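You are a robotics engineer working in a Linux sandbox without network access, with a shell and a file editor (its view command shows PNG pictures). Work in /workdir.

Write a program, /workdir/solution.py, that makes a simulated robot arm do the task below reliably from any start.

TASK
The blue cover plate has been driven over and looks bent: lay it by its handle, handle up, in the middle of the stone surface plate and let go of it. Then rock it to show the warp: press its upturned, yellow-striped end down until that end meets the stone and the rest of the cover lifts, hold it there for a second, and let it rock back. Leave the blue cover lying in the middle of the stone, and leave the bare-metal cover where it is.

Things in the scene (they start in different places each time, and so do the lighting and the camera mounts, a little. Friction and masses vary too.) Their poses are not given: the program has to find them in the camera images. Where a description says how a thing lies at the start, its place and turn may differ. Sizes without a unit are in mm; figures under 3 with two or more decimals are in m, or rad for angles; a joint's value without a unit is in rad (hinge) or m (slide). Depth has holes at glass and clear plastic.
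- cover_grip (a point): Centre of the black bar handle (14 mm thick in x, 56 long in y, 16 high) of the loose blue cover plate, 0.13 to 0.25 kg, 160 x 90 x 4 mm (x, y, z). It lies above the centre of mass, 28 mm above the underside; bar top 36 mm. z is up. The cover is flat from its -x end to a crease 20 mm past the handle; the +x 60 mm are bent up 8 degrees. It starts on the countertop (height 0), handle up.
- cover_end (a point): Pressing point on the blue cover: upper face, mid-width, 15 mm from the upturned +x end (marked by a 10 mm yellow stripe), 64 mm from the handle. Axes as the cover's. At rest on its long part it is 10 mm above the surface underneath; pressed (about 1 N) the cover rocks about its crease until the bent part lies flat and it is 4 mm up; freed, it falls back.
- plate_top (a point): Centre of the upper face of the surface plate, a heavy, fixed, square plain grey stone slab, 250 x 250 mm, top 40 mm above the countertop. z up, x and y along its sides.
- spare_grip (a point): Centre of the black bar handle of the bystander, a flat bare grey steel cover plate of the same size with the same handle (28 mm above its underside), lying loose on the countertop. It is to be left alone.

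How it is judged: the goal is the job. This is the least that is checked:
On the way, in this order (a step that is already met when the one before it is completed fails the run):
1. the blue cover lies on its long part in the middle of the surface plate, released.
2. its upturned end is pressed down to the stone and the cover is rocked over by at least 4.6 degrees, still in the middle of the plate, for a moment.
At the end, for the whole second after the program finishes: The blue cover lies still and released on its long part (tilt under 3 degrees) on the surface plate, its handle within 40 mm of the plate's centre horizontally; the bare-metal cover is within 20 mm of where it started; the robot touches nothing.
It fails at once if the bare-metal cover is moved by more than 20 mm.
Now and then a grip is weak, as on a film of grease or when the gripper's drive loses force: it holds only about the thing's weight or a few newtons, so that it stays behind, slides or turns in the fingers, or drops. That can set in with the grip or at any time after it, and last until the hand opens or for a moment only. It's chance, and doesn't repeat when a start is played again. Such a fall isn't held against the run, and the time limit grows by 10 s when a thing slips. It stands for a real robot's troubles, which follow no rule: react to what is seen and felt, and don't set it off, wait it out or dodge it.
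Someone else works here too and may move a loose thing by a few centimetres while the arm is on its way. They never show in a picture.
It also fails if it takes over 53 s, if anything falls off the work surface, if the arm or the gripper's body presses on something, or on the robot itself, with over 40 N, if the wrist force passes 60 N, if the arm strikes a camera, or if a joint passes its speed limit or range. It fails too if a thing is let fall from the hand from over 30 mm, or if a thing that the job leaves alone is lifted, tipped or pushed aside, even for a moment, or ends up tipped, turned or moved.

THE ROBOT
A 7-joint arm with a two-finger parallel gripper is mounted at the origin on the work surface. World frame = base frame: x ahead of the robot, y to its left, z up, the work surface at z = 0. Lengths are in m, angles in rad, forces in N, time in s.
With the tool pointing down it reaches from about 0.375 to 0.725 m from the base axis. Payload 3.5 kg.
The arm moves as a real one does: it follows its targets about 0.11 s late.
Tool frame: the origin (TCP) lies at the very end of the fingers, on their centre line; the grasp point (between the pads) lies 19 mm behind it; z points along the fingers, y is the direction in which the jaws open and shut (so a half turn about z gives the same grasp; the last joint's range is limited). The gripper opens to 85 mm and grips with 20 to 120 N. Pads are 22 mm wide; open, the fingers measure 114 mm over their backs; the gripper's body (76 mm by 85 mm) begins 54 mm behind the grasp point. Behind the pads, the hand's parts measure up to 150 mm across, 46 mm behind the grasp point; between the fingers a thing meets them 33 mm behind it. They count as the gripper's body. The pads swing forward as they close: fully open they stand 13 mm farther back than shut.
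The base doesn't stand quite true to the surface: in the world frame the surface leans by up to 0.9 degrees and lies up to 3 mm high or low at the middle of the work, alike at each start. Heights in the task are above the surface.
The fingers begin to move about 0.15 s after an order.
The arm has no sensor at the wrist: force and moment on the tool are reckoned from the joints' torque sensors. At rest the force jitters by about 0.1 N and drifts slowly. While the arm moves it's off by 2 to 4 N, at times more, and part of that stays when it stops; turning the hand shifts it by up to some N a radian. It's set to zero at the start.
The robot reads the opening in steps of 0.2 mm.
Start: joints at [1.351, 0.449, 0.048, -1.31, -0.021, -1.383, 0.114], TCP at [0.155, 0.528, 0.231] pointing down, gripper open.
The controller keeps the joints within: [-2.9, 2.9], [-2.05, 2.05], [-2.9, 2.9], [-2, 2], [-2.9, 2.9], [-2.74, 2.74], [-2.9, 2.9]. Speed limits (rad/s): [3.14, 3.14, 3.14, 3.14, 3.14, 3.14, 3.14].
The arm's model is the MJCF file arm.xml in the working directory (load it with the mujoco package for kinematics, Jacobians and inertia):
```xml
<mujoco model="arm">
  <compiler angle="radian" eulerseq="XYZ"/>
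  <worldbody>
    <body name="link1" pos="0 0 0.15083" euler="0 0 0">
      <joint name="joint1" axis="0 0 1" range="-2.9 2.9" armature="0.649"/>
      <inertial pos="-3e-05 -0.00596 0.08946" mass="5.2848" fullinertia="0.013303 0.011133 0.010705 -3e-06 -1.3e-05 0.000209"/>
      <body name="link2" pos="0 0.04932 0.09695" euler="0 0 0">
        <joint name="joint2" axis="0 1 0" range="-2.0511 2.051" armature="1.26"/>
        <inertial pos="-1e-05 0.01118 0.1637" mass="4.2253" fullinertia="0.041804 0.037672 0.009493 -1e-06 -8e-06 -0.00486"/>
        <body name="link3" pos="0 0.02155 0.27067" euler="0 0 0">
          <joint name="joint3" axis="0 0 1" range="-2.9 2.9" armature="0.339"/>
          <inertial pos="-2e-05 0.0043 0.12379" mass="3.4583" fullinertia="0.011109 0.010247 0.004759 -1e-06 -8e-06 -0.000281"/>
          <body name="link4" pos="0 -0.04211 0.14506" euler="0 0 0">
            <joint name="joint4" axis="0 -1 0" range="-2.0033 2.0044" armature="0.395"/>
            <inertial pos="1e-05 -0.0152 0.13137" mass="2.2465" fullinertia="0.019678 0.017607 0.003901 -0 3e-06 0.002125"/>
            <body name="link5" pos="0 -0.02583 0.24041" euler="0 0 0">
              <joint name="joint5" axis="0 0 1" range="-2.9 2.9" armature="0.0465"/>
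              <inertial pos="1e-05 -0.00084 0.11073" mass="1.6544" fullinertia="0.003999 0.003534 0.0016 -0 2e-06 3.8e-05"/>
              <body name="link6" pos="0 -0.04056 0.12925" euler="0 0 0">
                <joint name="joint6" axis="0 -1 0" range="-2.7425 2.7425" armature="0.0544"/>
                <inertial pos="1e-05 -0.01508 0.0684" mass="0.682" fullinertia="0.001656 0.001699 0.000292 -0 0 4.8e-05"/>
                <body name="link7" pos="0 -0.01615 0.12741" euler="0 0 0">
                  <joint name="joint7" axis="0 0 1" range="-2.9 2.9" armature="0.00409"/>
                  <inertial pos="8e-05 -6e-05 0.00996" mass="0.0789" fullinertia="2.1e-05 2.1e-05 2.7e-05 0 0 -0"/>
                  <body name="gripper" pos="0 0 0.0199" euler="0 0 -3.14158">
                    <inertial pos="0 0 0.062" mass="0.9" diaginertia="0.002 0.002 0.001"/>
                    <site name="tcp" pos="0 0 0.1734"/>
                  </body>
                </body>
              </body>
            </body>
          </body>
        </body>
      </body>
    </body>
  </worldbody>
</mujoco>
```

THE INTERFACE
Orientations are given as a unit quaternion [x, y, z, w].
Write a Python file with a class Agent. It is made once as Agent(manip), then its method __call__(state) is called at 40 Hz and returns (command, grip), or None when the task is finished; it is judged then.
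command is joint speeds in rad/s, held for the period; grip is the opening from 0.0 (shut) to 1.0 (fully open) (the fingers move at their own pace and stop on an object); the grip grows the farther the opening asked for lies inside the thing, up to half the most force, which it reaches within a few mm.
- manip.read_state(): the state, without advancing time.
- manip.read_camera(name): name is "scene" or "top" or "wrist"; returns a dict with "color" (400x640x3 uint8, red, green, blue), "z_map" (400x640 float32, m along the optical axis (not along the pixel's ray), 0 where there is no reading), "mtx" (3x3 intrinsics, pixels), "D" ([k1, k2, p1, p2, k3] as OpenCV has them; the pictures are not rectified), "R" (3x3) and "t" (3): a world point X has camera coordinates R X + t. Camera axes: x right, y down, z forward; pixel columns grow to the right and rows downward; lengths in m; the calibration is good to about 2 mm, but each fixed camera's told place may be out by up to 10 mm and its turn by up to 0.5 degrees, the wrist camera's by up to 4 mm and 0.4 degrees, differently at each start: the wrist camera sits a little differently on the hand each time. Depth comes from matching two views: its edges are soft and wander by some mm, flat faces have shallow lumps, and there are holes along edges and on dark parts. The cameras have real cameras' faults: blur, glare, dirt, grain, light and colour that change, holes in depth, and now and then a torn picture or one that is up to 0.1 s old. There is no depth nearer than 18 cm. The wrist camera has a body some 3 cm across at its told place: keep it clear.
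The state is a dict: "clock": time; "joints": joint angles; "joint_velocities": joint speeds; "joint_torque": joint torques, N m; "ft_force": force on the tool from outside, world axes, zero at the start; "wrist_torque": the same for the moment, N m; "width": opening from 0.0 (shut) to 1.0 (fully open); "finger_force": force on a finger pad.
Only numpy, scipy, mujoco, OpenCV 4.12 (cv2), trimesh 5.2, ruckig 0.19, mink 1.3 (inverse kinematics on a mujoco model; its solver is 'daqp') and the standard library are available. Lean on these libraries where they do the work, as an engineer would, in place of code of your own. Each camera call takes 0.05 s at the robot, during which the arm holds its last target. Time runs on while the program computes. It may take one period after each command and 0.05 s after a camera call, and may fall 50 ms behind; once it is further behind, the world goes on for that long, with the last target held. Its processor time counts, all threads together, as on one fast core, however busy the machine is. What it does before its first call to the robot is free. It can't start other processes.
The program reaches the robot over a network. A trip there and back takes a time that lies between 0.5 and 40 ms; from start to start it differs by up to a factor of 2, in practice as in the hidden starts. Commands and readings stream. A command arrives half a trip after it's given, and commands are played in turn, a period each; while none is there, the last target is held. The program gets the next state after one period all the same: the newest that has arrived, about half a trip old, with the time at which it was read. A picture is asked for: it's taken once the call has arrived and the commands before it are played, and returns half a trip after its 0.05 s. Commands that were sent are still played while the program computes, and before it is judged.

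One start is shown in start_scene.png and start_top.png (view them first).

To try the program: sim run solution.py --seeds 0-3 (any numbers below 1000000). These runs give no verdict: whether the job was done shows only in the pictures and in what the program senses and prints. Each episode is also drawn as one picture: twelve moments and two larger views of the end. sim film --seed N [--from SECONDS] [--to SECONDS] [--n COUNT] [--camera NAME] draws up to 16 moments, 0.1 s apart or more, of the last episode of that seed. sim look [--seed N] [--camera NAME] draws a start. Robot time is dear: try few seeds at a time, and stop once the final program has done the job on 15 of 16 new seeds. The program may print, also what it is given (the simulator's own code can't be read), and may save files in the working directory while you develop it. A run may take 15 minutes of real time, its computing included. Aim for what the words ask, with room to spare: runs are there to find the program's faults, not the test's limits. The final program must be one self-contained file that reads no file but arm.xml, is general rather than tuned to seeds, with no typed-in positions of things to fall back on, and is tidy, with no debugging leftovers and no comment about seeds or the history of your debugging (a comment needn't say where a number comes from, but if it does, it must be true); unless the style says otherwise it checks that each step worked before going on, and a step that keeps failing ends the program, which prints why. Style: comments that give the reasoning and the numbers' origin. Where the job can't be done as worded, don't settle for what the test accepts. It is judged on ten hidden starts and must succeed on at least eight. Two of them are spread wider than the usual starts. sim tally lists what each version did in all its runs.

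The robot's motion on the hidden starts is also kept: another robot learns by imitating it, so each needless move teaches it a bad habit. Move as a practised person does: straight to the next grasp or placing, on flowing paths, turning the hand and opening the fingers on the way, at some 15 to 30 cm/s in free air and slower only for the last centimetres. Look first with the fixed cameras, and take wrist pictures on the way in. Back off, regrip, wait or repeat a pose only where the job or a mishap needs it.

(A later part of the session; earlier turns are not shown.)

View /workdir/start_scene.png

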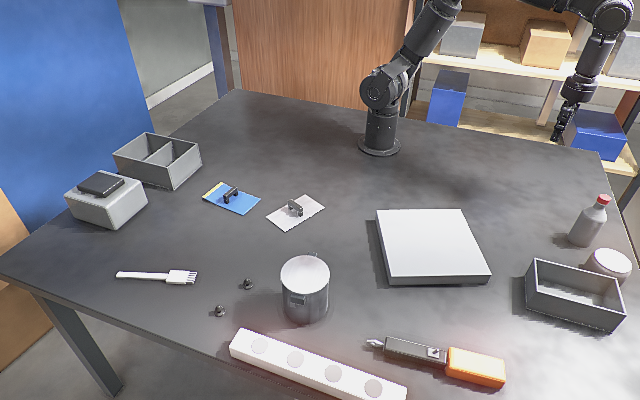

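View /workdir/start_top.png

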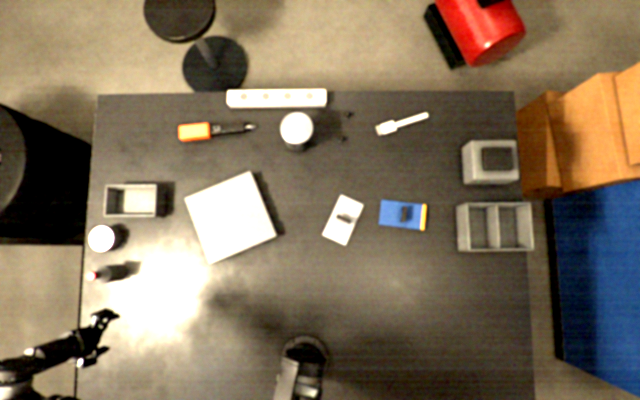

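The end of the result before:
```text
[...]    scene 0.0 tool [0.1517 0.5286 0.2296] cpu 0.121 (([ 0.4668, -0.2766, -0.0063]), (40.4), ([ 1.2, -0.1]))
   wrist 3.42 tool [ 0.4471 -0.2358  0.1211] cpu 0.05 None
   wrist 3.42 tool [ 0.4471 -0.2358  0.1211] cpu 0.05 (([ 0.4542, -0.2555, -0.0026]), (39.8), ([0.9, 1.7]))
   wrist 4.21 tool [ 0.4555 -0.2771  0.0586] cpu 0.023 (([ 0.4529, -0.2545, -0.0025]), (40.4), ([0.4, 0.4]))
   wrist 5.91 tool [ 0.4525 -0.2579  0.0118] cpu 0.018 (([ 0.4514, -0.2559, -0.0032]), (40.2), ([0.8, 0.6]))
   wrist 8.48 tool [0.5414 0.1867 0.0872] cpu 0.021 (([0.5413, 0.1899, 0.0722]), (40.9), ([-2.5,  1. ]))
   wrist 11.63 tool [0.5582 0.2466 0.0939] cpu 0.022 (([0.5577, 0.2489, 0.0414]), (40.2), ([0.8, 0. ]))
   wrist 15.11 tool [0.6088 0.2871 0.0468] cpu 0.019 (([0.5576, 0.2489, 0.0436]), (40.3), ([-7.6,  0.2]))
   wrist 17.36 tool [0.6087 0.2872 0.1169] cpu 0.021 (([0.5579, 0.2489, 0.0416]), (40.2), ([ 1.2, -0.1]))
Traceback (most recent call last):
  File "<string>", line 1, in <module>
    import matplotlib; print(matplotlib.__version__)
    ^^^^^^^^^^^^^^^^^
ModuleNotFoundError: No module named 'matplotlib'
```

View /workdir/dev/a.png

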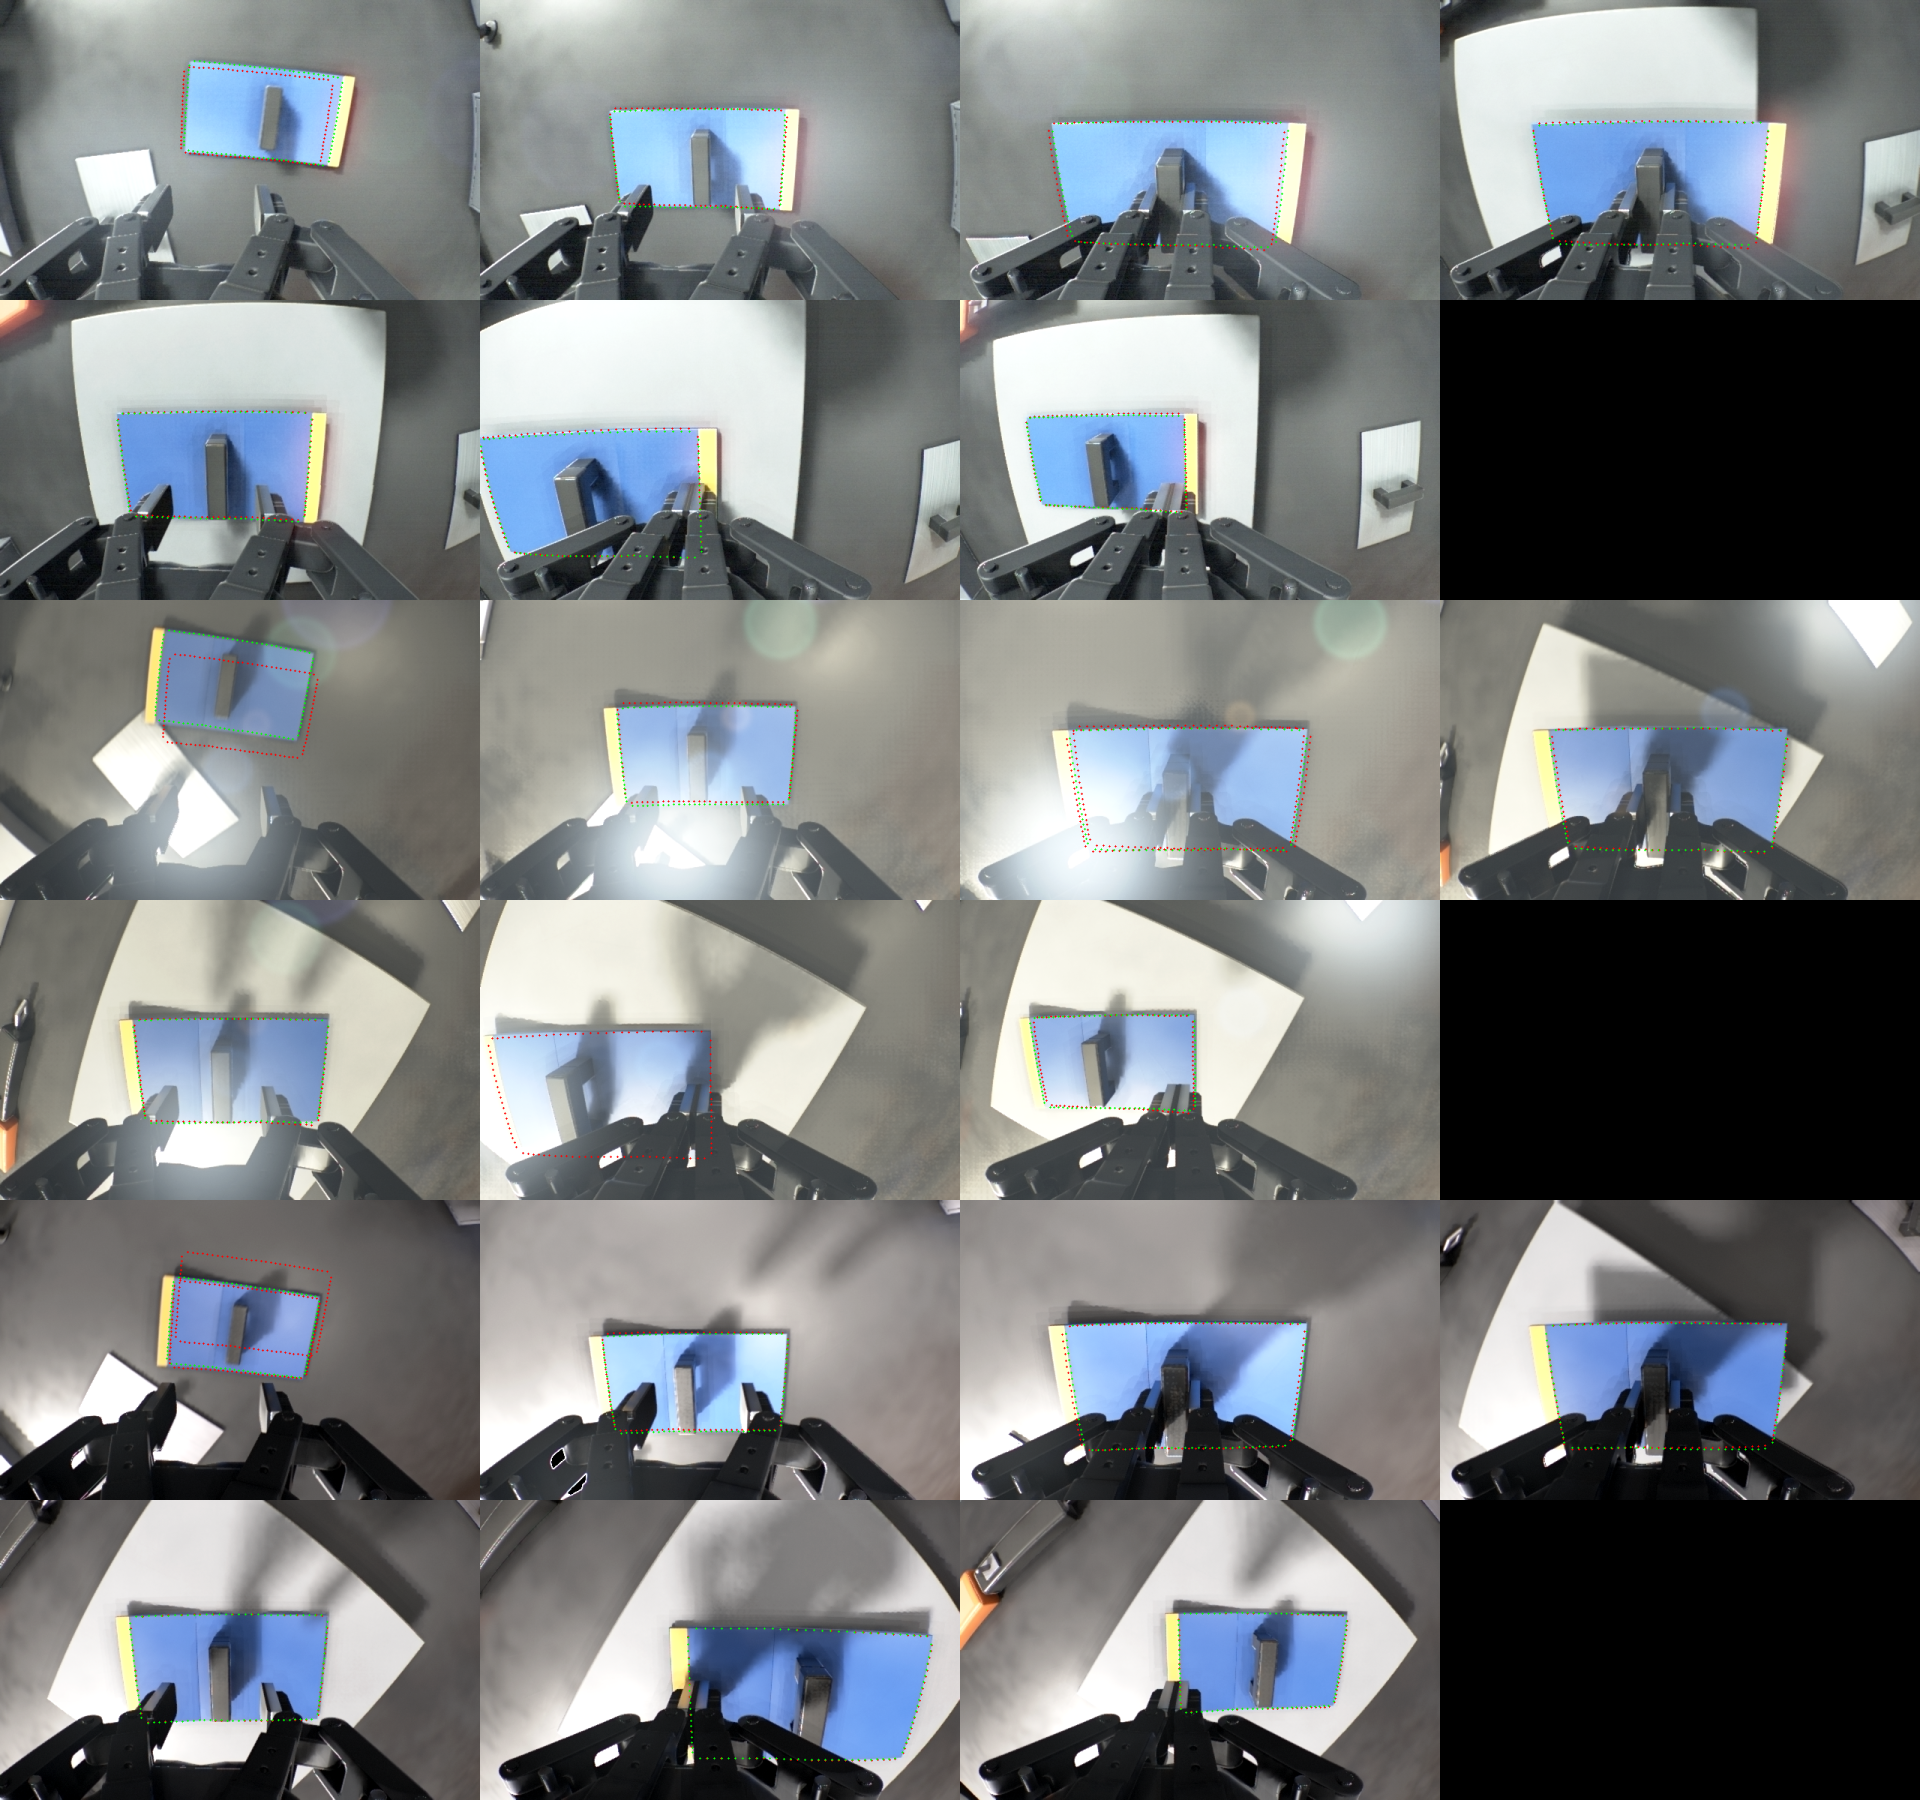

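```bash
cd /workdir; cat > dev/tr.py <<'E'
import sys,pickle,numpy as np
np.set_printoptions(precision=1,suppress=True,linewidth=200,floatmode='fixed')
L=pickle.load(open(f'dev/logs/{sys.argv[1]}.pkl','rb'));a,b,s=float(sys.argv[2]),float(sys.argv[3]),int(sys.argv[4])
for T in L['ticks'][::s]:
    if a<=T['clock']<=b: print('%.2f'%T['clock'],T['goal']*1e3,(T['tool']-T['goal'])*1e3,'F',T['ft_force'],'w %.1f %.0f'%(T['width']*85,T['finger_force']),(T['joints']-T['q'])*1e3)
E
python dev/tr.py 412567 3 18 4; echo; python dev/tr.py 412567 0 3 10
```

```text
3.05 [ 426.6 -168.8  128.1] [-10.7  28.7   6.8] F [-0.8 -1.1 -0.5] w 49.9 0 [ 72.1 -51.7 -11.2 -53.1  -6.0   4.8 -21.5]
3.15 [ 435.1 -194.5  124.3] [-11.1  28.6   7.0] F [-0.6 -1.3 -0.5] w 49.9 0 [ 67.7 -54.8 -11.7 -60.2  -5.4   9.6 -26.5]
3.25 [ 444.0 -220.1  120.5] [-11.8  28.6   7.0] F [-0.7 -2.5 -1.8] w 49.9 0 [ 63.4 -57.5 -12.0 -67.0  -4.7  13.6 -31.2]
3.35 [ 452.4 -243.9  116.9] [-11.7  26.7   6.9] F [-0.4 -1.2 -1.9] w 49.9 0 [ 56.2 -56.4 -12.5 -69.0  -3.6  16.6 -33.4]
3.51 [ 459.0 -262.2  114.1] [-8.0  8.2  4.4] F [ 1.2 -3.9 -2.5] w 49.9 0 [ 21.1 -29.3 -11.6 -36.1  -1.9  11.3 -18.4]
3.61 [ 461.7 -275.2  109.7] [-6.7 12.9  7.1] F [-0.8 -0.8 -1.8] w 49.9 0 [ 28.4 -31.8 -12.0 -32.4   0.9   0.5 -10.4]
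3.71 [ 461.1 -283.5  100.1] [-0.5  9.6 12.7] F [-1.1 -1.5 -0.3] w 49.9 0 [ 25.6 -27.0 -10.9  -7.7   1.0 -14.8   2.8]
3.81 [ 460.0 -287.0   88.1] [-0.7  2.3 15.9] F [-0.8 -1.0 -1.0] w 49.9 0 [ 12.4 -22.5 -10.1   9.3  -0.0 -29.4   1.7]
3.91 [ 458.9 -285.7   76.1] [ 0.0 -5.5 17.2] F [-0.2 -1.5 -0.7] w 49.9 0 [ -0.3 -17.2  -9.1  22.8  -1.1 -34.7  -6.6]
4.01 [ 457.9 -279.7   64.2] [ -0.0 -10.4  16.6] F [-0.0 -2.1 -1.0] w 49.9 0 [-10.2 -11.9  -7.4  31.0  -1.5 -39.0 -15.8]
4.11 [ 457.0 -270.6   54.5] [ -0.5 -15.0  14.3] F [-0.7 -3.0 -0.2] w 49.9 0 [-19.1  -6.1  -6.5  34.6  -1.8 -37.3 -22.7]
4.21 [ 456.0 -261.9   50.7] [ -0.6 -15.2   7.9] F [-0.7 -1.6 -0.8] w 49.9 0 [-20.7   2.3  -5.7  29.0  -1.3 -24.0 -24.3]
4.36 [ 455.5 -257.1   50.4] [-1.0 -6.6  0.8] F [-1.0 -2.8 -1.2] w 49.9 0 [ -6.9   7.0  -5.1  13.8  -0.7 -11.1 -13.5]
4.46 [ 455.1 -256.3   48.6] [-1.1 -3.6  2.2] F [-1.9 -2.4 -0.4] w 49.9 0 [-0.4  1.2 -6.3  7.8 -0.7 -9.1 -5.7]
4.56 [ 454.7 -256.0   42.1] [-0.7 -2.7  7.7] F [-1.4 -2.6 -0.7] w 49.9 0 [  2.1  -8.7  -6.6   9.0  -1.5 -17.8  -2.6]
4.66 [ 454.4 -255.7   34.1] [ 0.4 -2.7 12.2] F [-1.1 -1.4 -0.2] w 49.9 0 [  2.7 -16.8  -6.2  10.1  -1.9 -22.4  -1.9]
4.76 [ 454.0 -255.4   26.1] [ 0.2 -2.8 12.5] F [-1.5 -1.3 -1.2] w 49.9 0 [  1.8 -17.8  -5.9   9.5  -2.0 -23.0  -1.7]
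4.86 [ 453.6 -255.1   18.2] [-0.1 -3.1 12.0] F [-0.7 -1.6 -0.2] w 49.9 0 [  0.9 -17.4  -5.5   8.7  -2.1 -22.7  -1.6]
4.96 [ 453.3 -254.8   12.0] [-0.4 -3.3  9.8] F [-1.0 -2.0 -1.8] w 49.9 0 [  0.1 -14.1  -5.1   7.2  -2.2 -18.5  -1.6]
5.06 [ 453.0 -254.5   10.5] [-0.7 -3.3  4.6] F [ 0.4 -2.0 -1.5] w 49.9 0 [-0.6 -6.0 -4.7  3.8 -2.0 -7.9 -1.7]
5.16 [ 453.0 -254.5   10.5] [-1.0 -3.1  2.0] F [ 0.1 -1.9 -1.5] w 49.9 0 [-0.6 -2.4 -4.4  1.2 -2.1 -1.7 -2.0]
5.26 [ 453.0 -254.5   10.5] [-0.9 -3.2  1.7] F [ 0.1 -1.4 -1.5] w 49.9 0 [-0.7 -2.0 -4.3  0.8 -2.2 -0.4 -2.0]
5.36 [ 453.0 -254.5   10.5] [-1.0 -3.1  1.5] F [ 0.1 -1.5 -1.5] w 36.8 0 [-0.8 -1.7 -4.1  0.6 -2.3 -0.2 -1.9]
5.46 [ 453.0 -254.5   10.5] [-1.1 -3.1  1.3] F [ 0.3 -1.7 -1.2] w 21.8 0 [-0.9 -1.4 -4.0  0.6 -2.5 -0.1 -1.8]
5.56 [ 453.0 -254.5   10.5] [-0.5 -3.4  1.3] F [ 0.9 -0.1 11.5] w 12.7 63 [-0.9 -1.3 -3.9  0.9 -2.8  1.2 -2.1]
5.66 [ 453.0 -254.5   10.5] [-0.5 -3.4  1.3] F [ 0.6 -0.4 10.6] w 12.7 63 [-0.8 -1.1 -3.9  1.2 -3.0  0.8 -2.0]
5.76 [ 453.0 -254.5   10.5] [-0.5 -3.4  1.3] F [ 0.8 -0.2 11.9] w 12.7 63 [-0.8 -1.0 -3.8  1.5 -3.1  0.3 -1.8]
5.86 [ 453.0 -254.5   10.5] [-0.5 -3.4  1.3] F [ 0.7 -0.5 10.5] w 12.7 63 [-0.9 -0.9 -3.7  1.7 -3.2 -0.0 -1.8]
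6.01 [ 453.0 -254.5   10.9] [-0.5 -3.4  1.0] F [ 0.6 -0.4  9.9] w 12.7 63 [-1.2 -0.2 -3.3  1.7 -3.4  0.3 -1.6]
6.11 [ 453.0 -254.5   14.9] [-0.5 -3.4 -3.1] F [ 0.5 -1.0  3.2] w 12.7 62 [-1.2  6.3 -3.3 -0.6 -3.2  9.3 -1.8]
6.21 [ 453.0 -254.5   25.8] [ -0.6  -3.1 -12.1] F [ 0.3 -2.1 -4.7] w 12.7 61 [-1.6 19.8 -2.8 -7.6 -2.5 30.6 -2.0]
6.31 [ 453.0 -254.5   42.3] [ -3.7  -1.8 -19.5] F [-0.3 -1.4 -4.5] w 12.7 61 [ -1.7  29.5  -2.8 -16.0  -2.5  40.2  -1.9]
6.41 [ 453.3 -253.7   60.0] [ -3.4  -3.1 -21.2] F [-0.7 -1.8 -3.4] w 12.7 61 [ -3.4  31.1  -3.1 -18.8  -2.7  46.9  -3.6]
6.51 [ 455.6 -248.2   74.4] [ -4.7  -8.9 -18.0] F [-0.6 -1.9 -2.8] w 12.7 61 [-14.2  26.2  -3.5 -16.1  -2.7  42.7 -13.3]
6.61 [ 460.0 -235.8   82.2] [ -8.4 -20.0 -10.5] F [-0.6 -2.9 -2.9] w 12.7 61 [-34.9  18.0  -5.2  -5.8  -3.3  25.9 -28.5]
6.71 [ 464.8 -216.7   84.0] [ -8.7 -27.6  -2.9] F [-0.2 -1.0 -3.7] w 12.7 61 [-50.1  12.3  -4.4   9.8  -3.4   4.8 -43.2]
6.81 [ 469.8 -192.9   84.0] [ -5.9 -33.1   1.4] F [-1.6 -2.8 -3.0] w 12.7 61 [-60.1  10.9  -3.6  21.4  -3.1  -3.8 -56.0]
6.91 [ 474.7 -168.3   84.0] [ -6.3 -34.2   1.8] F [-1.0 -2.2 -3.6] w 12.7 61 [-63.6   9.3  -3.7  20.1  -2.6  -7.4 -60.2]
7.01 [ 479.6 -143.7   84.0] [ -5.8 -33.9   1.8] F [-1.1 -2.7 -3.9] w 12.7 61 [-63.4   6.7  -3.9  16.0  -2.4  -6.1 -61.7]
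7.11 [ 484.4 -119.1   84.0] [ -5.1 -32.5   1.9] F [-1.2 -3.2 -3.9] w 12.7 61 [-60.6   3.9  -4.1  11.4  -2.2  -4.3 -62.3]
7.21 [489.2 -94.5  84.0] [ -4.7 -32.1   1.9] F [ 0.5 -1.6 -3.5] w 12.7 61 [-59.9   1.0  -4.1   6.8  -2.0  -2.4 -63.2]
7.31 [493.9 -69.8  84.0] [ -4.6 -32.1   1.9] F [-1.5 -2.0 -5.2] w 12.7 61 [-59.6  -1.8  -4.3   2.1  -1.9  -0.6 -62.6]
7.41 [498.5 -45.1  84.0] [ -4.5 -32.1   1.8] F [-0.5 -1.7 -4.2] w 12.7 61 [-59.1  -5.0  -4.4  -3.2  -1.8   1.8 -62.0]
7.51 [503.0 -20.5  84.0] [ -5.3 -32.0   2.0] F [-0.4 -2.0 -4.2] w 12.7 61 [-58.3 -10.1  -4.4 -10.9  -1.6   4.1 -61.3]
7.61 [507.5   4.2  84.0] [ -5.8 -32.0   2.7] F [-1.0 -2.2 -3.4] w 12.7 61 [-57.3 -14.4  -4.4 -15.9  -1.7   3.8 -60.2]
7.71 [511.9  28.8  84.0] [ -5.5 -32.0   2.9] F [-0.8 -2.1 -3.6] w 12.7 61 [-56.0 -17.6  -4.4 -20.7  -1.6   5.8 -58.9]
7.81 [516.4  53.4  84.0] [ -5.4 -32.0   2.9] F [-0.2 -2.7 -3.9] w 12.7 61 [-54.6 -20.4  -4.3 -25.5  -1.5   7.7 -57.4]
7.91 [520.7  77.9  84.0] [ -5.3 -32.0   3.0] F [-0.6 -2.9 -3.9] w 12.7 61 [-53.0 -23.2  -4.2 -30.3  -1.4   9.8 -55.7]
8.01 [525.1 102.5  84.0] [ -5.2 -32.0   3.0] F [-0.4 -2.4 -3.2] w 12.7 61 [-51.3 -25.9  -4.1 -35.2  -1.4  11.9 -53.8]
8.11 [529.5 127.0  84.0] [ -5.1 -32.0   3.0] F [-1.2 -3.0 -3.0] w 12.7 61 [-49.5 -28.6  -4.1 -40.1  -1.3  14.1 -51.9]
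8.21 [534.0 151.5  84.0] [ -5.0 -32.0   3.1] F [-1.1 -2.3 -4.1] w 12.7 61 [-47.6 -31.3  -4.0 -45.1  -1.2  16.4 -49.8]
8.31 [538.4 175.9  84.0] [ -5.0 -32.0   3.1] F [-0.7 -3.0 -2.8] w 12.7 61 [-45.7 -34.0  -4.0 -50.2  -1.1  18.8 -47.8]
8.41 [542.9 200.3  84.0] [ -4.9 -31.9   3.2] F [-0.3 -2.7 -3.6] w 12.7 61 [-43.7 -36.6  -3.9 -55.3  -1.0  21.3 -45.5]
8.56 [547.3 222.3  83.9] [ -2.0 -18.0   3.1] F [ 5.4  3.2 -6.2] w 12.7 61 [-24.1 -26.9  -1.7 -38.9  -1.4  19.6 -26.4]
8.66 [550.8 238.2  81.2] [ -3.8 -22.4   5.7] F [-1.9 -2.9 -3.4] w 12.7 61 [-28.1 -33.0  -1.5 -42.7  -2.5  10.0 -26.8]
8.76 [553.1 247.4  74.2] [ -0.9 -17.3  10.6] F [-0.4 -1.9 -3.2] w 12.7 61 [-22.8 -31.6  -0.0 -25.9  -3.8  -2.1 -16.5]
8.86 [555.2 250.2  67.0] [-1.5 -6.0 11.3] F [-1.3 -0.6 -3.7] w 12.7 61 [ -7.4 -24.9   2.6 -11.7  -5.0  -9.0  -5.3]
8.96 [556.3 249.9  64.1] [-0.9 -1.7  6.5] F [-0.4 -1.3 -3.9] w 12.7 61 [ -1.6 -13.0   3.5  -4.6  -7.1  -6.6   0.8]
9.06 [556.4 249.8  64.0] [ 0.9 -2.4  2.6] F [-0.7 -1.3 -3.9] w 12.7 61 [-2.7 -5.1  2.1 -2.1 -7.3 -1.9  1.7]
9.16 [556.4 249.8  63.2] [ 1.8 -3.1  2.8] F [-1.1 -1.8 -3.4] w 12.7 61 [-3.7 -4.5  1.1 -0.5 -6.8 -2.0  1.2]
9.26 [556.4 249.8  62.2] [ 2.0 -3.2  3.3] F [-1.4 -1.8 -2.9] w 12.7 61 [-3.8 -4.8  0.6  0.2 -6.3 -2.4  0.8]
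9.36 [556.4 249.8  61.2] [ 2.1 -3.1  3.3] F [-1.7 -1.5 -3.4] w 12.7 61 [-3.7 -4.6  0.2  0.6 -5.8 -2.5  0.6]
9.46 [556.4 249.8  60.2] [ 2.2 -3.0  3.3] F [-1.6 -1.7 -3.5] w 12.7 61 [-3.5 -4.5 -0.1  0.9 -5.5 -2.5  0.4]
9.56 [556.4 249.8  59.2] [ 2.4 -2.9  3.4] F [-0.8 -2.0 -2.9] w 12.7 61 [-3.3 -4.3 -0.4  1.4 -5.3 -2.5  0.3]
9.66 [556.4 249.8  58.2] [ 2.5 -2.8  3.5] F [-0.8 -1.6 -3.1] w 12.7 61 [-3.1 -4.2 -0.6  1.8 -5.1 -2.5  0.1]
9.76 [556.4 249.8  57.2] [ 2.7 -2.7  3.6] F [-0.8 -2.0 -2.7] w 12.7 61 [-3.0 -4.2 -0.8  2.3 -4.9 -2.5  0.0]
9.86 [556.4 249.8  56.2] [ 2.9 -2.6  3.7] F [-1.0 -1.7 -3.2] w 12.7 61 [-2.8 -4.2 -1.0  2.7 -4.8 -2.4 -0.1]
9.96 [556.4 249.8  55.2] [ 2.5 -2.8  3.5] F [-1.0 -1.7 -2.4] w 12.7 61 [-2.7 -4.1 -1.1  2.1 -4.7 -2.5 -0.1]
10.06 [556.4 249.8  54.2] [ 2.3 -2.9  3.3] F [-0.8 -1.3 -2.8] w 12.7 61 [-2.7 -4.1 -1.3  1.6 -4.6 -2.5 -0.2]
10.16 [556.4 249.8  53.2] [ 2.2 -3.0  3.4] F [-0.8 -1.3  0.4] w 12.7 61 [-2.6 -4.2 -1.4  1.5 -4.5 -2.8 -0.2]
10.26 [556.4 249.8  53.2] [ 2.2 -3.0  3.3] F [-1.2 -1.2  7.1] w 12.7 62 [-2.3 -4.1 -1.7  1.3 -4.6 -2.6 -0.1]
10.36 [556.4 249.8  53.2] [ 2.2 -3.0  3.3] F [-1.1 -1.1  7.4] w 12.7 62 [-2.2 -4.2 -1.8  1.2 -4.6 -2.3 -0.1]
10.46 [556.4 249.8  53.2] [ 2.2 -3.0  3.3] F [-1.2 -0.9  7.7] w 12.7 62 [-2.1 -4.3 -1.9  1.0 -4.6 -2.1 -0.2]
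10.56 [556.4 249.8  53.2] [ 2.2 -3.0  3.3] F [-1.1 -0.7  8.0] w 12.7 63 [-2.1 -4.4 -2.0  0.8 -4.5 -1.9 -0.2]
10.66 [556.4 249.8  53.2] [ 2.2 -3.0  3.0] F [-0.4 -1.5 -0.6] w 15.1 0 [-2.1 -4.0 -2.0  0.5 -4.4 -1.2 -0.3]
10.76 [556.4 249.8  53.2] [ 2.0 -3.2  2.1] F [-0.6 -2.0 -1.1] w 29.7 0 [-2.3 -2.8 -2.0  0.2 -4.2 -0.9 -0.4]
10.86 [556.4 249.8  53.2] [ 2.0 -3.2  1.9] F [-0.4 -1.9 -0.7] w 44.5 0 [-2.3 -2.5 -2.0  0.1 -4.1 -0.5 -0.5]
10.96 [556.4 249.8  53.2] [ 2.0 -3.2  1.9] F [-0.6 -1.8 -0.6] w 49.9 0 [-2.3 -2.4 -2.1  0.0 -4.0 -0.3 -0.5]
11.06 [556.4 249.8  54.0] [ 1.9 -3.2  1.0] F [-0.6 -1.9 -0.6] w 49.9 0 [-2.3 -1.4 -2.1 -0.8 -4.0  1.4 -0.6]
11.16 [556.4 249.8  59.7] [ 1.9 -3.2 -4.6] F [-0.3 -1.8 -0.8] w 49.9 0 [-2.2  5.2 -2.2 -5.7 -3.9 13.0 -0.7]
11.26 [556.4 249.8  70.8] [  0.1  -4.0 -13.8] F [-1.3 -1.7 -3.2] w 49.9 0 [ -2.1  15.5  -2.3 -14.3  -3.5  25.8  -0.9]
11.36 [556.4 249.8  82.9] [ -0.2  -4.1 -15.1] F [-1.3 -1.6 -1.7] w 49.9 0 [ -2.0  16.6  -2.4 -16.3  -3.5  27.5  -1.1]
11.46 [556.4 249.8  91.0] [  1.1  -3.5 -10.0] F [-0.6 -1.6 -2.0] w 49.9 0 [ -1.9  10.4  -2.6 -12.1  -3.4  21.9  -1.2]
11.56 [556.4 249.8  93.2] [ 1.8 -3.3 -2.4] F [-0.6 -2.0 -1.1] w 49.9 0 [-2.0  2.0 -2.5 -4.7 -3.6  8.6 -1.1]
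11.71 [556.5 249.9  93.2] [ 1.7 -3.4  1.5] F [-1.1 -1.6 -1.6] w 49.9 0 [-2.2 -2.3 -2.3 -1.0 -3.8  0.5 -1.0]
11.81 [558.5 251.6  93.1] [-0.4 -5.0  1.8] F [-1.3 -1.9 -2.3] w 49.9 0 [ -2.4  -8.2  -3.1 -10.5  -3.2   4.0  -2.1]
11.91 [565.5 257.2  92.7] [-5.2 -9.1  4.3] F [-0.8 -1.6 -2.4] w 40.5 0 [ -2.8 -26.1  -6.1 -36.1  -1.0  14.1  -4.9]
12.01 [576.4 266.0  92.1] [ -9.7 -13.7   4.9] F [-1.9 -2.2 -1.5] w 25.6 0 [ -3.5 -40.9 -10.1 -62.3   1.9  26.1  -7.4]
12.11 [588.0 275.3  91.5] [-11.3 -15.2   4.9] F [-0.2 -1.8 -1.3] w 10.6 0 [ -3.8 -47.2 -10.9 -74.9   2.7  32.4  -8.0]
12.21 [598.6 283.8  90.9] [-10.6 -14.5   4.8] F [-1.8 -1.8 -1.1] w 0.2 0 [ -3.9 -46.5 -10.3 -75.0   2.4  33.1  -7.2]
12.31 [604.9 288.9  88.9] [ -5.6 -10.6   6.1] F [-0.9 -2.4 -1.6] w 0.0 0 [ -3.8 -35.5  -7.5 -51.2   0.4  22.9  -4.6]
12.41 [606.6 290.2  82.4] [ 0.7 -5.7 10.7] F [-0.7 -2.3 -0.0] w 0.0 0 [ -3.5 -22.1  -3.9 -13.1  -2.6   1.1  -1.6]
12.51 [606.6 290.2  74.4] [ 2.2 -3.9 12.8] F [-1.6 -1.4 -1.5] w 0.0 0 [ -3.3 -15.3  -1.4   6.1  -4.7 -15.7  -0.1]
12.61 [606.6 290.2  66.5] [ 2.8 -2.7 13.6] F [-0.1 -1.8 -1.7] w 0.0 0 [ -3.2 -13.5   0.8  12.2  -6.3 -20.6   0.7]
12.71 [606.6 290.2  60.7] [ 3.2 -1.9 10.8] F [-1.0 -2.6 -1.2] w 0.0 0 [ -2.9 -10.9   1.1   9.5  -6.2 -13.8   0.4]
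12.81 [606.6 290.2  59.5] [ 2.6 -2.5  5.2] F [-1.5 -1.5 -0.0] w 0.0 0 [-2.8 -5.5  0.2  3.4 -5.6 -4.8  0.1]
12.91 [606.6 290.2  59.2] [ 2.4 -2.8  3.0] F [-1.0 -1.2 -1.3] w 0.0 0 [-2.7 -3.4 -0.4  1.1 -5.2 -1.1 -0.0]
13.01 [606.6 290.2  58.2] [ 2.5 -2.9  3.5] F [-0.9 -1.3 -1.2] w 0.0 0 [-2.6 -4.0 -0.9  1.4 -5.0 -1.8 -0.1]
13.11 [606.6 290.2  57.2] [ 2.4 -3.0  3.6] F [-1.0 -1.4 -1.2] w 0.0 0 [-2.6 -4.1 -1.1  1.3 -4.8 -2.1 -0.2]
13.21 [606.6 290.2  56.2] [ 2.3 -3.1  3.4] F [-0.8 -1.3 -1.0] w 0.0 0 [-2.5 -4.0 -1.3  1.2 -4.7 -2.2 -0.3]
13.31 [606.6 290.2  55.2] [ 2.2 -3.1  3.4] F [-1.0 -1.3 -1.1] w 0.0 0 [-2.4 -3.9 -1.4  1.1 -4.5 -2.3 -0.4]
13.41 [606.6 290.2  54.2] [ 2.2 -3.2  3.3] F [-0.5 -1.5 -1.7] w 0.0 0 [-2.4 -3.8 -1.5  1.0 -4.4 -2.3 -0.4]
13.51 [606.6 290.2  53.2] [ 2.2 -3.2  3.3] F [-0.4 -1.2 -0.9] w 0.0 0 [-2.4 -3.8 -1.6  1.0 -4.3 -2.3 -0.5]
13.61 [606.6 290.2  52.2] [ 2.2 -3.2  3.3] F [-0.2 -1.3 -1.9] w 0.0 0 [-2.3 -3.8 -1.7  1.0 -4.3 -2.3 -0.5]
13.71 [606.6 290.2  51.2] [ 2.2 -3.2  3.3] F [-0.1 -1.3 -1.3] w 0.0 0 [-2.3 -3.7 -1.8  1.0 -4.2 -2.3 -0.5]
13.81 [606.6 290.2  50.2] [ 2.2 -3.1  3.4] F [-0.9 -1.3  0.4] w 0.0 0 [-2.2 -3.8 -1.9  1.1 -4.2 -2.3 -0.6]
13.91 [606.6 290.2  49.2] [ 2.3 -3.0  3.5] F [-0.5 -0.9  0.1] w 0.0 0 [-2.2 -3.9 -1.9  1.3 -4.1 -2.2 -0.6]
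14.01 [606.6 290.2  48.2] [ 2.3 -3.0  3.5] F [ 0.1 -0.8  0.4] w 0.0 0 [-2.1 -3.9 -2.0  1.3 -4.1 -2.1 -0.6]
14.11 [606.6 290.2  47.2] [ 2.3 -3.1  3.4] F [-0.2 -0.4  0.1] w 0.0 0 [-2.1 -3.8 -2.0  1.2 -4.0 -2.2 -0.6]
14.21 [606.6 290.2  46.2] [ 2.2 -3.1  3.3] F [-0.0 -0.5  0.5] w 0.0 0 [-2.1 -3.8 -2.1  1.1 -4.0 -2.2 -0.7]
14.31 [606.6 290.2  45.2] [ 2.2 -3.1  3.3] F [-0.1 -0.7 -0.3] w 0.0 0 [-2.1 -3.7 -2.1  1.1 -3.9 -2.3 -0.7]
14.41 [606.6 290.2  44.2] [ 2.2 -3.1  3.3] F [ 0.3 -1.4 -0.1] w 0.0 1 [-2.1 -3.7 -2.2  1.1 -3.9 -2.3 -0.6]
14.51 [606.6 290.2  43.4] [ 2.2 -3.1  3.4] F [-1.2 -0.8  3.1] w 0.0 2 [-2.0 -3.8 -2.2  1.2 -3.9 -2.3 -0.7]
14.61 [606.6 290.2  43.4] [ 2.2 -3.1  3.3] F [-1.5 -0.6  6.8] w 0.0 4 [-1.9 -3.7 -2.4  1.2 -4.0 -2.3 -0.7]
14.71 [606.6 290.2  43.4] [ 2.2 -3.1  3.3] F [-1.7 -0.7  6.5] w 0.0 4 [-1.8 -3.7 -2.5  1.2 -4.0 -2.2 -0.7]
14.81 [606.6 290.2  43.4] [ 2.2 -3.1  3.3] F [-1.7 -0.8  6.7] w 0.0 4 [-1.8 -3.7 -2.5  1.1 -3.9 -2.2 -0.7]
14.91 [606.6 290.2  43.4] [ 2.2 -3.1  3.3] F [-1.6 -0.6  6.7] w 0.0 4 [-1.8 -3.7 -2.5  1.1 -3.9 -2.1 -0.8]
15.01 [606.6 290.2  43.4] [ 2.2 -3.1  3.3] F [-1.6 -0.7  6.6] w 0.0 4 [-1.8 -3.8 -2.5  1.1 -3.9 -2.1 -0.7]
15.11 [606.6 290.2  43.4] [ 2.2 -3.1  3.3] F [-1.6 -0.6  6.7] w 0.0 4 [-1.8 -3.8 -2.5  1.0 -3.9 -2.0 -0.8]
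15.26 [606.6 290.2  43.4] [ 2.2 -3.1  3.3] F [-1.6 -0.7  6.9] w 0.0 4 [-1.7 -3.8 -2.6  1.0 -3.9 -2.0 -0.8]
15.36 [606.6 290.2  43.4] [ 2.2 -3.1  3.3] F [-1.6 -0.7  7.0] w 0.0 4 [-1.7 -3.8 -2.6  1.0 -3.9 -2.0 -0.8]
15.46 [606.6 290.2  43.4] [ 2.2 -3.1  3.3] F [-1.6 -0.6  6.9] w 0.0 4 [-1.7 -3.8 -2.6  1.0 -3.9 -2.0 -0.8]
15.56 [606.6 290.2  43.4] [ 2.2 -3.1  3.3] F [-1.5 -0.7  7.0] w 0.0 4 [-1.7 -3.8 -2.6  1.0 -3.9 -1.9 -0.8]
15.66 [606.6 290.2  43.4] [ 2.2 -3.1  3.3] F [-1.5 -0.8  7.1] w 0.0 4 [-1.7 -3.8 -2.6  0.9 -3.9 -1.9 -0.8]
15.76 [606.6 290.2  43.4] [ 2.2 -3.1  3.3] F [-1.4 -0.7  7.1] w 0.0 4 [-1.7 -3.8 -2.6  0.9 -3.9 -1.9 -0.8]
15.86 [606.6 290.2  44.7] [ 2.2 -3.1  2.1] F [-1.5 -0.6  7.0] w 0.0 4 [-1.7 -2.5 -2.6 -0.1 -3.8  0.5 -0.8]
15.96 [606.6 290.2  46.7] [ 2.2 -3.1  0.1] F [-1.5 -0.7  7.0] w 0.0 4 [-1.7 -0.4 -2.7 -1.9 -3.8  4.3 -0.9]
16.06 [606.6 290.2  48.7] [ 2.2 -3.1 -1.9] F [1.2 0.2 5.2] w 0.0 3 [-1.7  1.6 -2.7 -3.6 -3.8  7.9 -0.9]
16.16 [606.6 290.2  50.7] [ 1.1 -3.8 -3.8] F [ 0.1 -1.3  0.3] w 0.0 1 [-1.7  3.8 -2.7 -5.0 -3.8  7.3 -0.9]
16.26 [606.6 290.2  52.7] [ 0.5 -4.1 -3.9] F [-1.2 -1.6  0.5] w 0.0 0 [-1.7  3.9 -2.7 -5.1 -3.7  5.4 -0.9]
16.36 [606.6 290.2  54.7] [ 0.1 -4.4 -2.7] F [-0.4 -3.0 -0.4] w -0.0 0 [-1.7  2.6 -2.8 -4.1 -3.8  1.5 -1.0]
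16.46 [606.6 290.2  56.7] [ 0.6 -3.9 -1.8] F [-1.3 -2.1 -1.1] w 0.0 0 [-1.7  1.6 -2.7 -3.5 -3.5  2.1 -1.0]
16.56 [606.6 290.2  57.5] [ 1.2 -3.6 -0.1] F [-1.2 -1.8 -2.2] w 0.0 0 [-1.7 -0.2 -2.7 -2.0 -3.4  1.1 -1.0]
16.66 [606.6 290.2  57.8] [ 1.6 -3.3  1.1] F [-1.6 -1.6 -1.9] w 0.0 0 [-1.7 -1.5 -2.7 -0.9 -3.5  0.3 -1.0]
16.76 [606.6 290.2  61.9] [ 1.7 -3.3 -2.4] F [-2.0 -1.8 -2.4] w 0.0 0 [-1.7  2.0 -2.8 -4.3 -3.4  7.2 -1.1]
16.86 [606.6 290.2  72.6] [ 1.5 -3.4 -9.7] F [-1.9 -1.5 -2.8] w 0.0 0 [ -1.5   8.9  -3.2 -12.1  -3.0  21.4  -1.4]
16.96 [606.6 290.2  87.2] [  1.6  -3.3 -14.8] F [-0.7 -0.4 -1.4] w 0.0 0 [ -1.2  12.9  -3.9 -19.0  -2.4  32.7  -1.5]
17.06 [606.6 290.2 101.6] [  1.9  -3.2 -15.0] F [ 0.2 -1.4 -1.3] w 0.0 0 [ -0.8  11.9  -4.7 -21.4  -1.8  35.6  -1.5]
17.16 [606.6 290.2 111.7] [  2.1  -3.0 -10.4] F [-0.2 -1.8 -1.2] w 0.0 0 [ -0.7   7.1  -4.6 -17.5  -2.1  28.0  -1.3]
17.26 [606.6 290.2 115.2] [ 2.2 -2.9 -3.0] F [-0.1 -1.6 -1.2] w 0.0 0 [-1.1  0.9 -3.6 -8.0 -2.9 13.0 -1.0]
17.36 [606.6 290.2 115.5] [ 2.1 -3.0  1.4] F [-1.2 -1.5 -0.4] w 0.0 0 [-1.5 -2.3 -2.9 -1.6 -3.4  2.9 -0.8]

0.00 [151.7 528.6 229.6] [-0.0  0.0  0.0] F [0.0 0.0 0.0] w 85.0 0 [-1.0 -0.3  1.5 -0.3 -0.6  0.0  0.5]
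0.40 [157.4 514.7 227.5] [-2.1 10.6  2.4] F [ 0.0  0.3 -0.7] w 72.9 0 [  3.1  19.1  10.5  35.3  -8.5 -15.7 -13.7]
0.65 [178.4 463.9 219.9] [-10.1  28.0   5.5] F [-0.6 -0.0 -1.0] w 50.1 0 [ 23.8  46.0  15.5  80.9  -9.6 -33.5 -37.6]
0.90 [205.9 401.9 210.3] [-11.5  29.7   6.3] F [-0.3 -0.1 -1.9] w 49.9 0 [ 37.1  41.5  11.7  72.5  -6.1 -29.1 -34.2]
1.15 [236.1 342.0 200.8] [-13.0  28.7   6.3] F [-0.3 -0.8 -1.4] w 49.9 0 [ 51.3  30.2   8.6  55.1  -3.9 -22.6 -22.6]
1.40 [270.3 282.6 191.2] [-15.1  28.6   6.3] F [-0.0 -0.8 -1.1] w 49.9 0 [ 67.5  16.8   7.0  37.8  -3.3 -18.5  -8.3]
1.65 [307.1 219.8 181.6] [-16.0  30.5   6.3] F [-0.6 -0.1 -1.8] w 49.9 0 [ 83.1   4.4   6.3  23.4  -3.8 -16.3   7.2]
1.90 [341.0 150.4 172.1] [-14.1  33.6   6.3] F [-0.4 -0.8 -1.4] w 49.9 0 [ 94.3  -5.1   5.1  13.0  -4.6 -15.1  17.2]
2.15 [366.7  76.6 162.5] [-9.7 35.2  7.4] F [ 0.0 -1.3 -0.5] w 49.9 0 [ 98.5 -15.9   2.7   4.4  -5.5 -14.1  18.5]
2.40 [384.1   3.7 153.0] [-7.6 33.5  6.6] F [ 0.2 -2.2 -2.0] w 49.9 0 [ 95.6 -24.6  -0.7  -8.8  -6.3 -12.3  11.7]
2.65 [398.4 -64.9 143.4] [-7.7 31.0  6.4] F [-0.8 -1.9 -1.7] w 49.9 0 [ 88.2 -35.2  -5.1 -24.4  -6.9  -8.6   0.4]
2.90 [ 414.9 -130.2  133.8] [-9.8 29.0  6.7] F [ 0.2 -1.6 -1.2] w 49.9 0 [ 78.4 -46.1 -10.0 -42.2  -6.7  -1.8 -13.5]
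```

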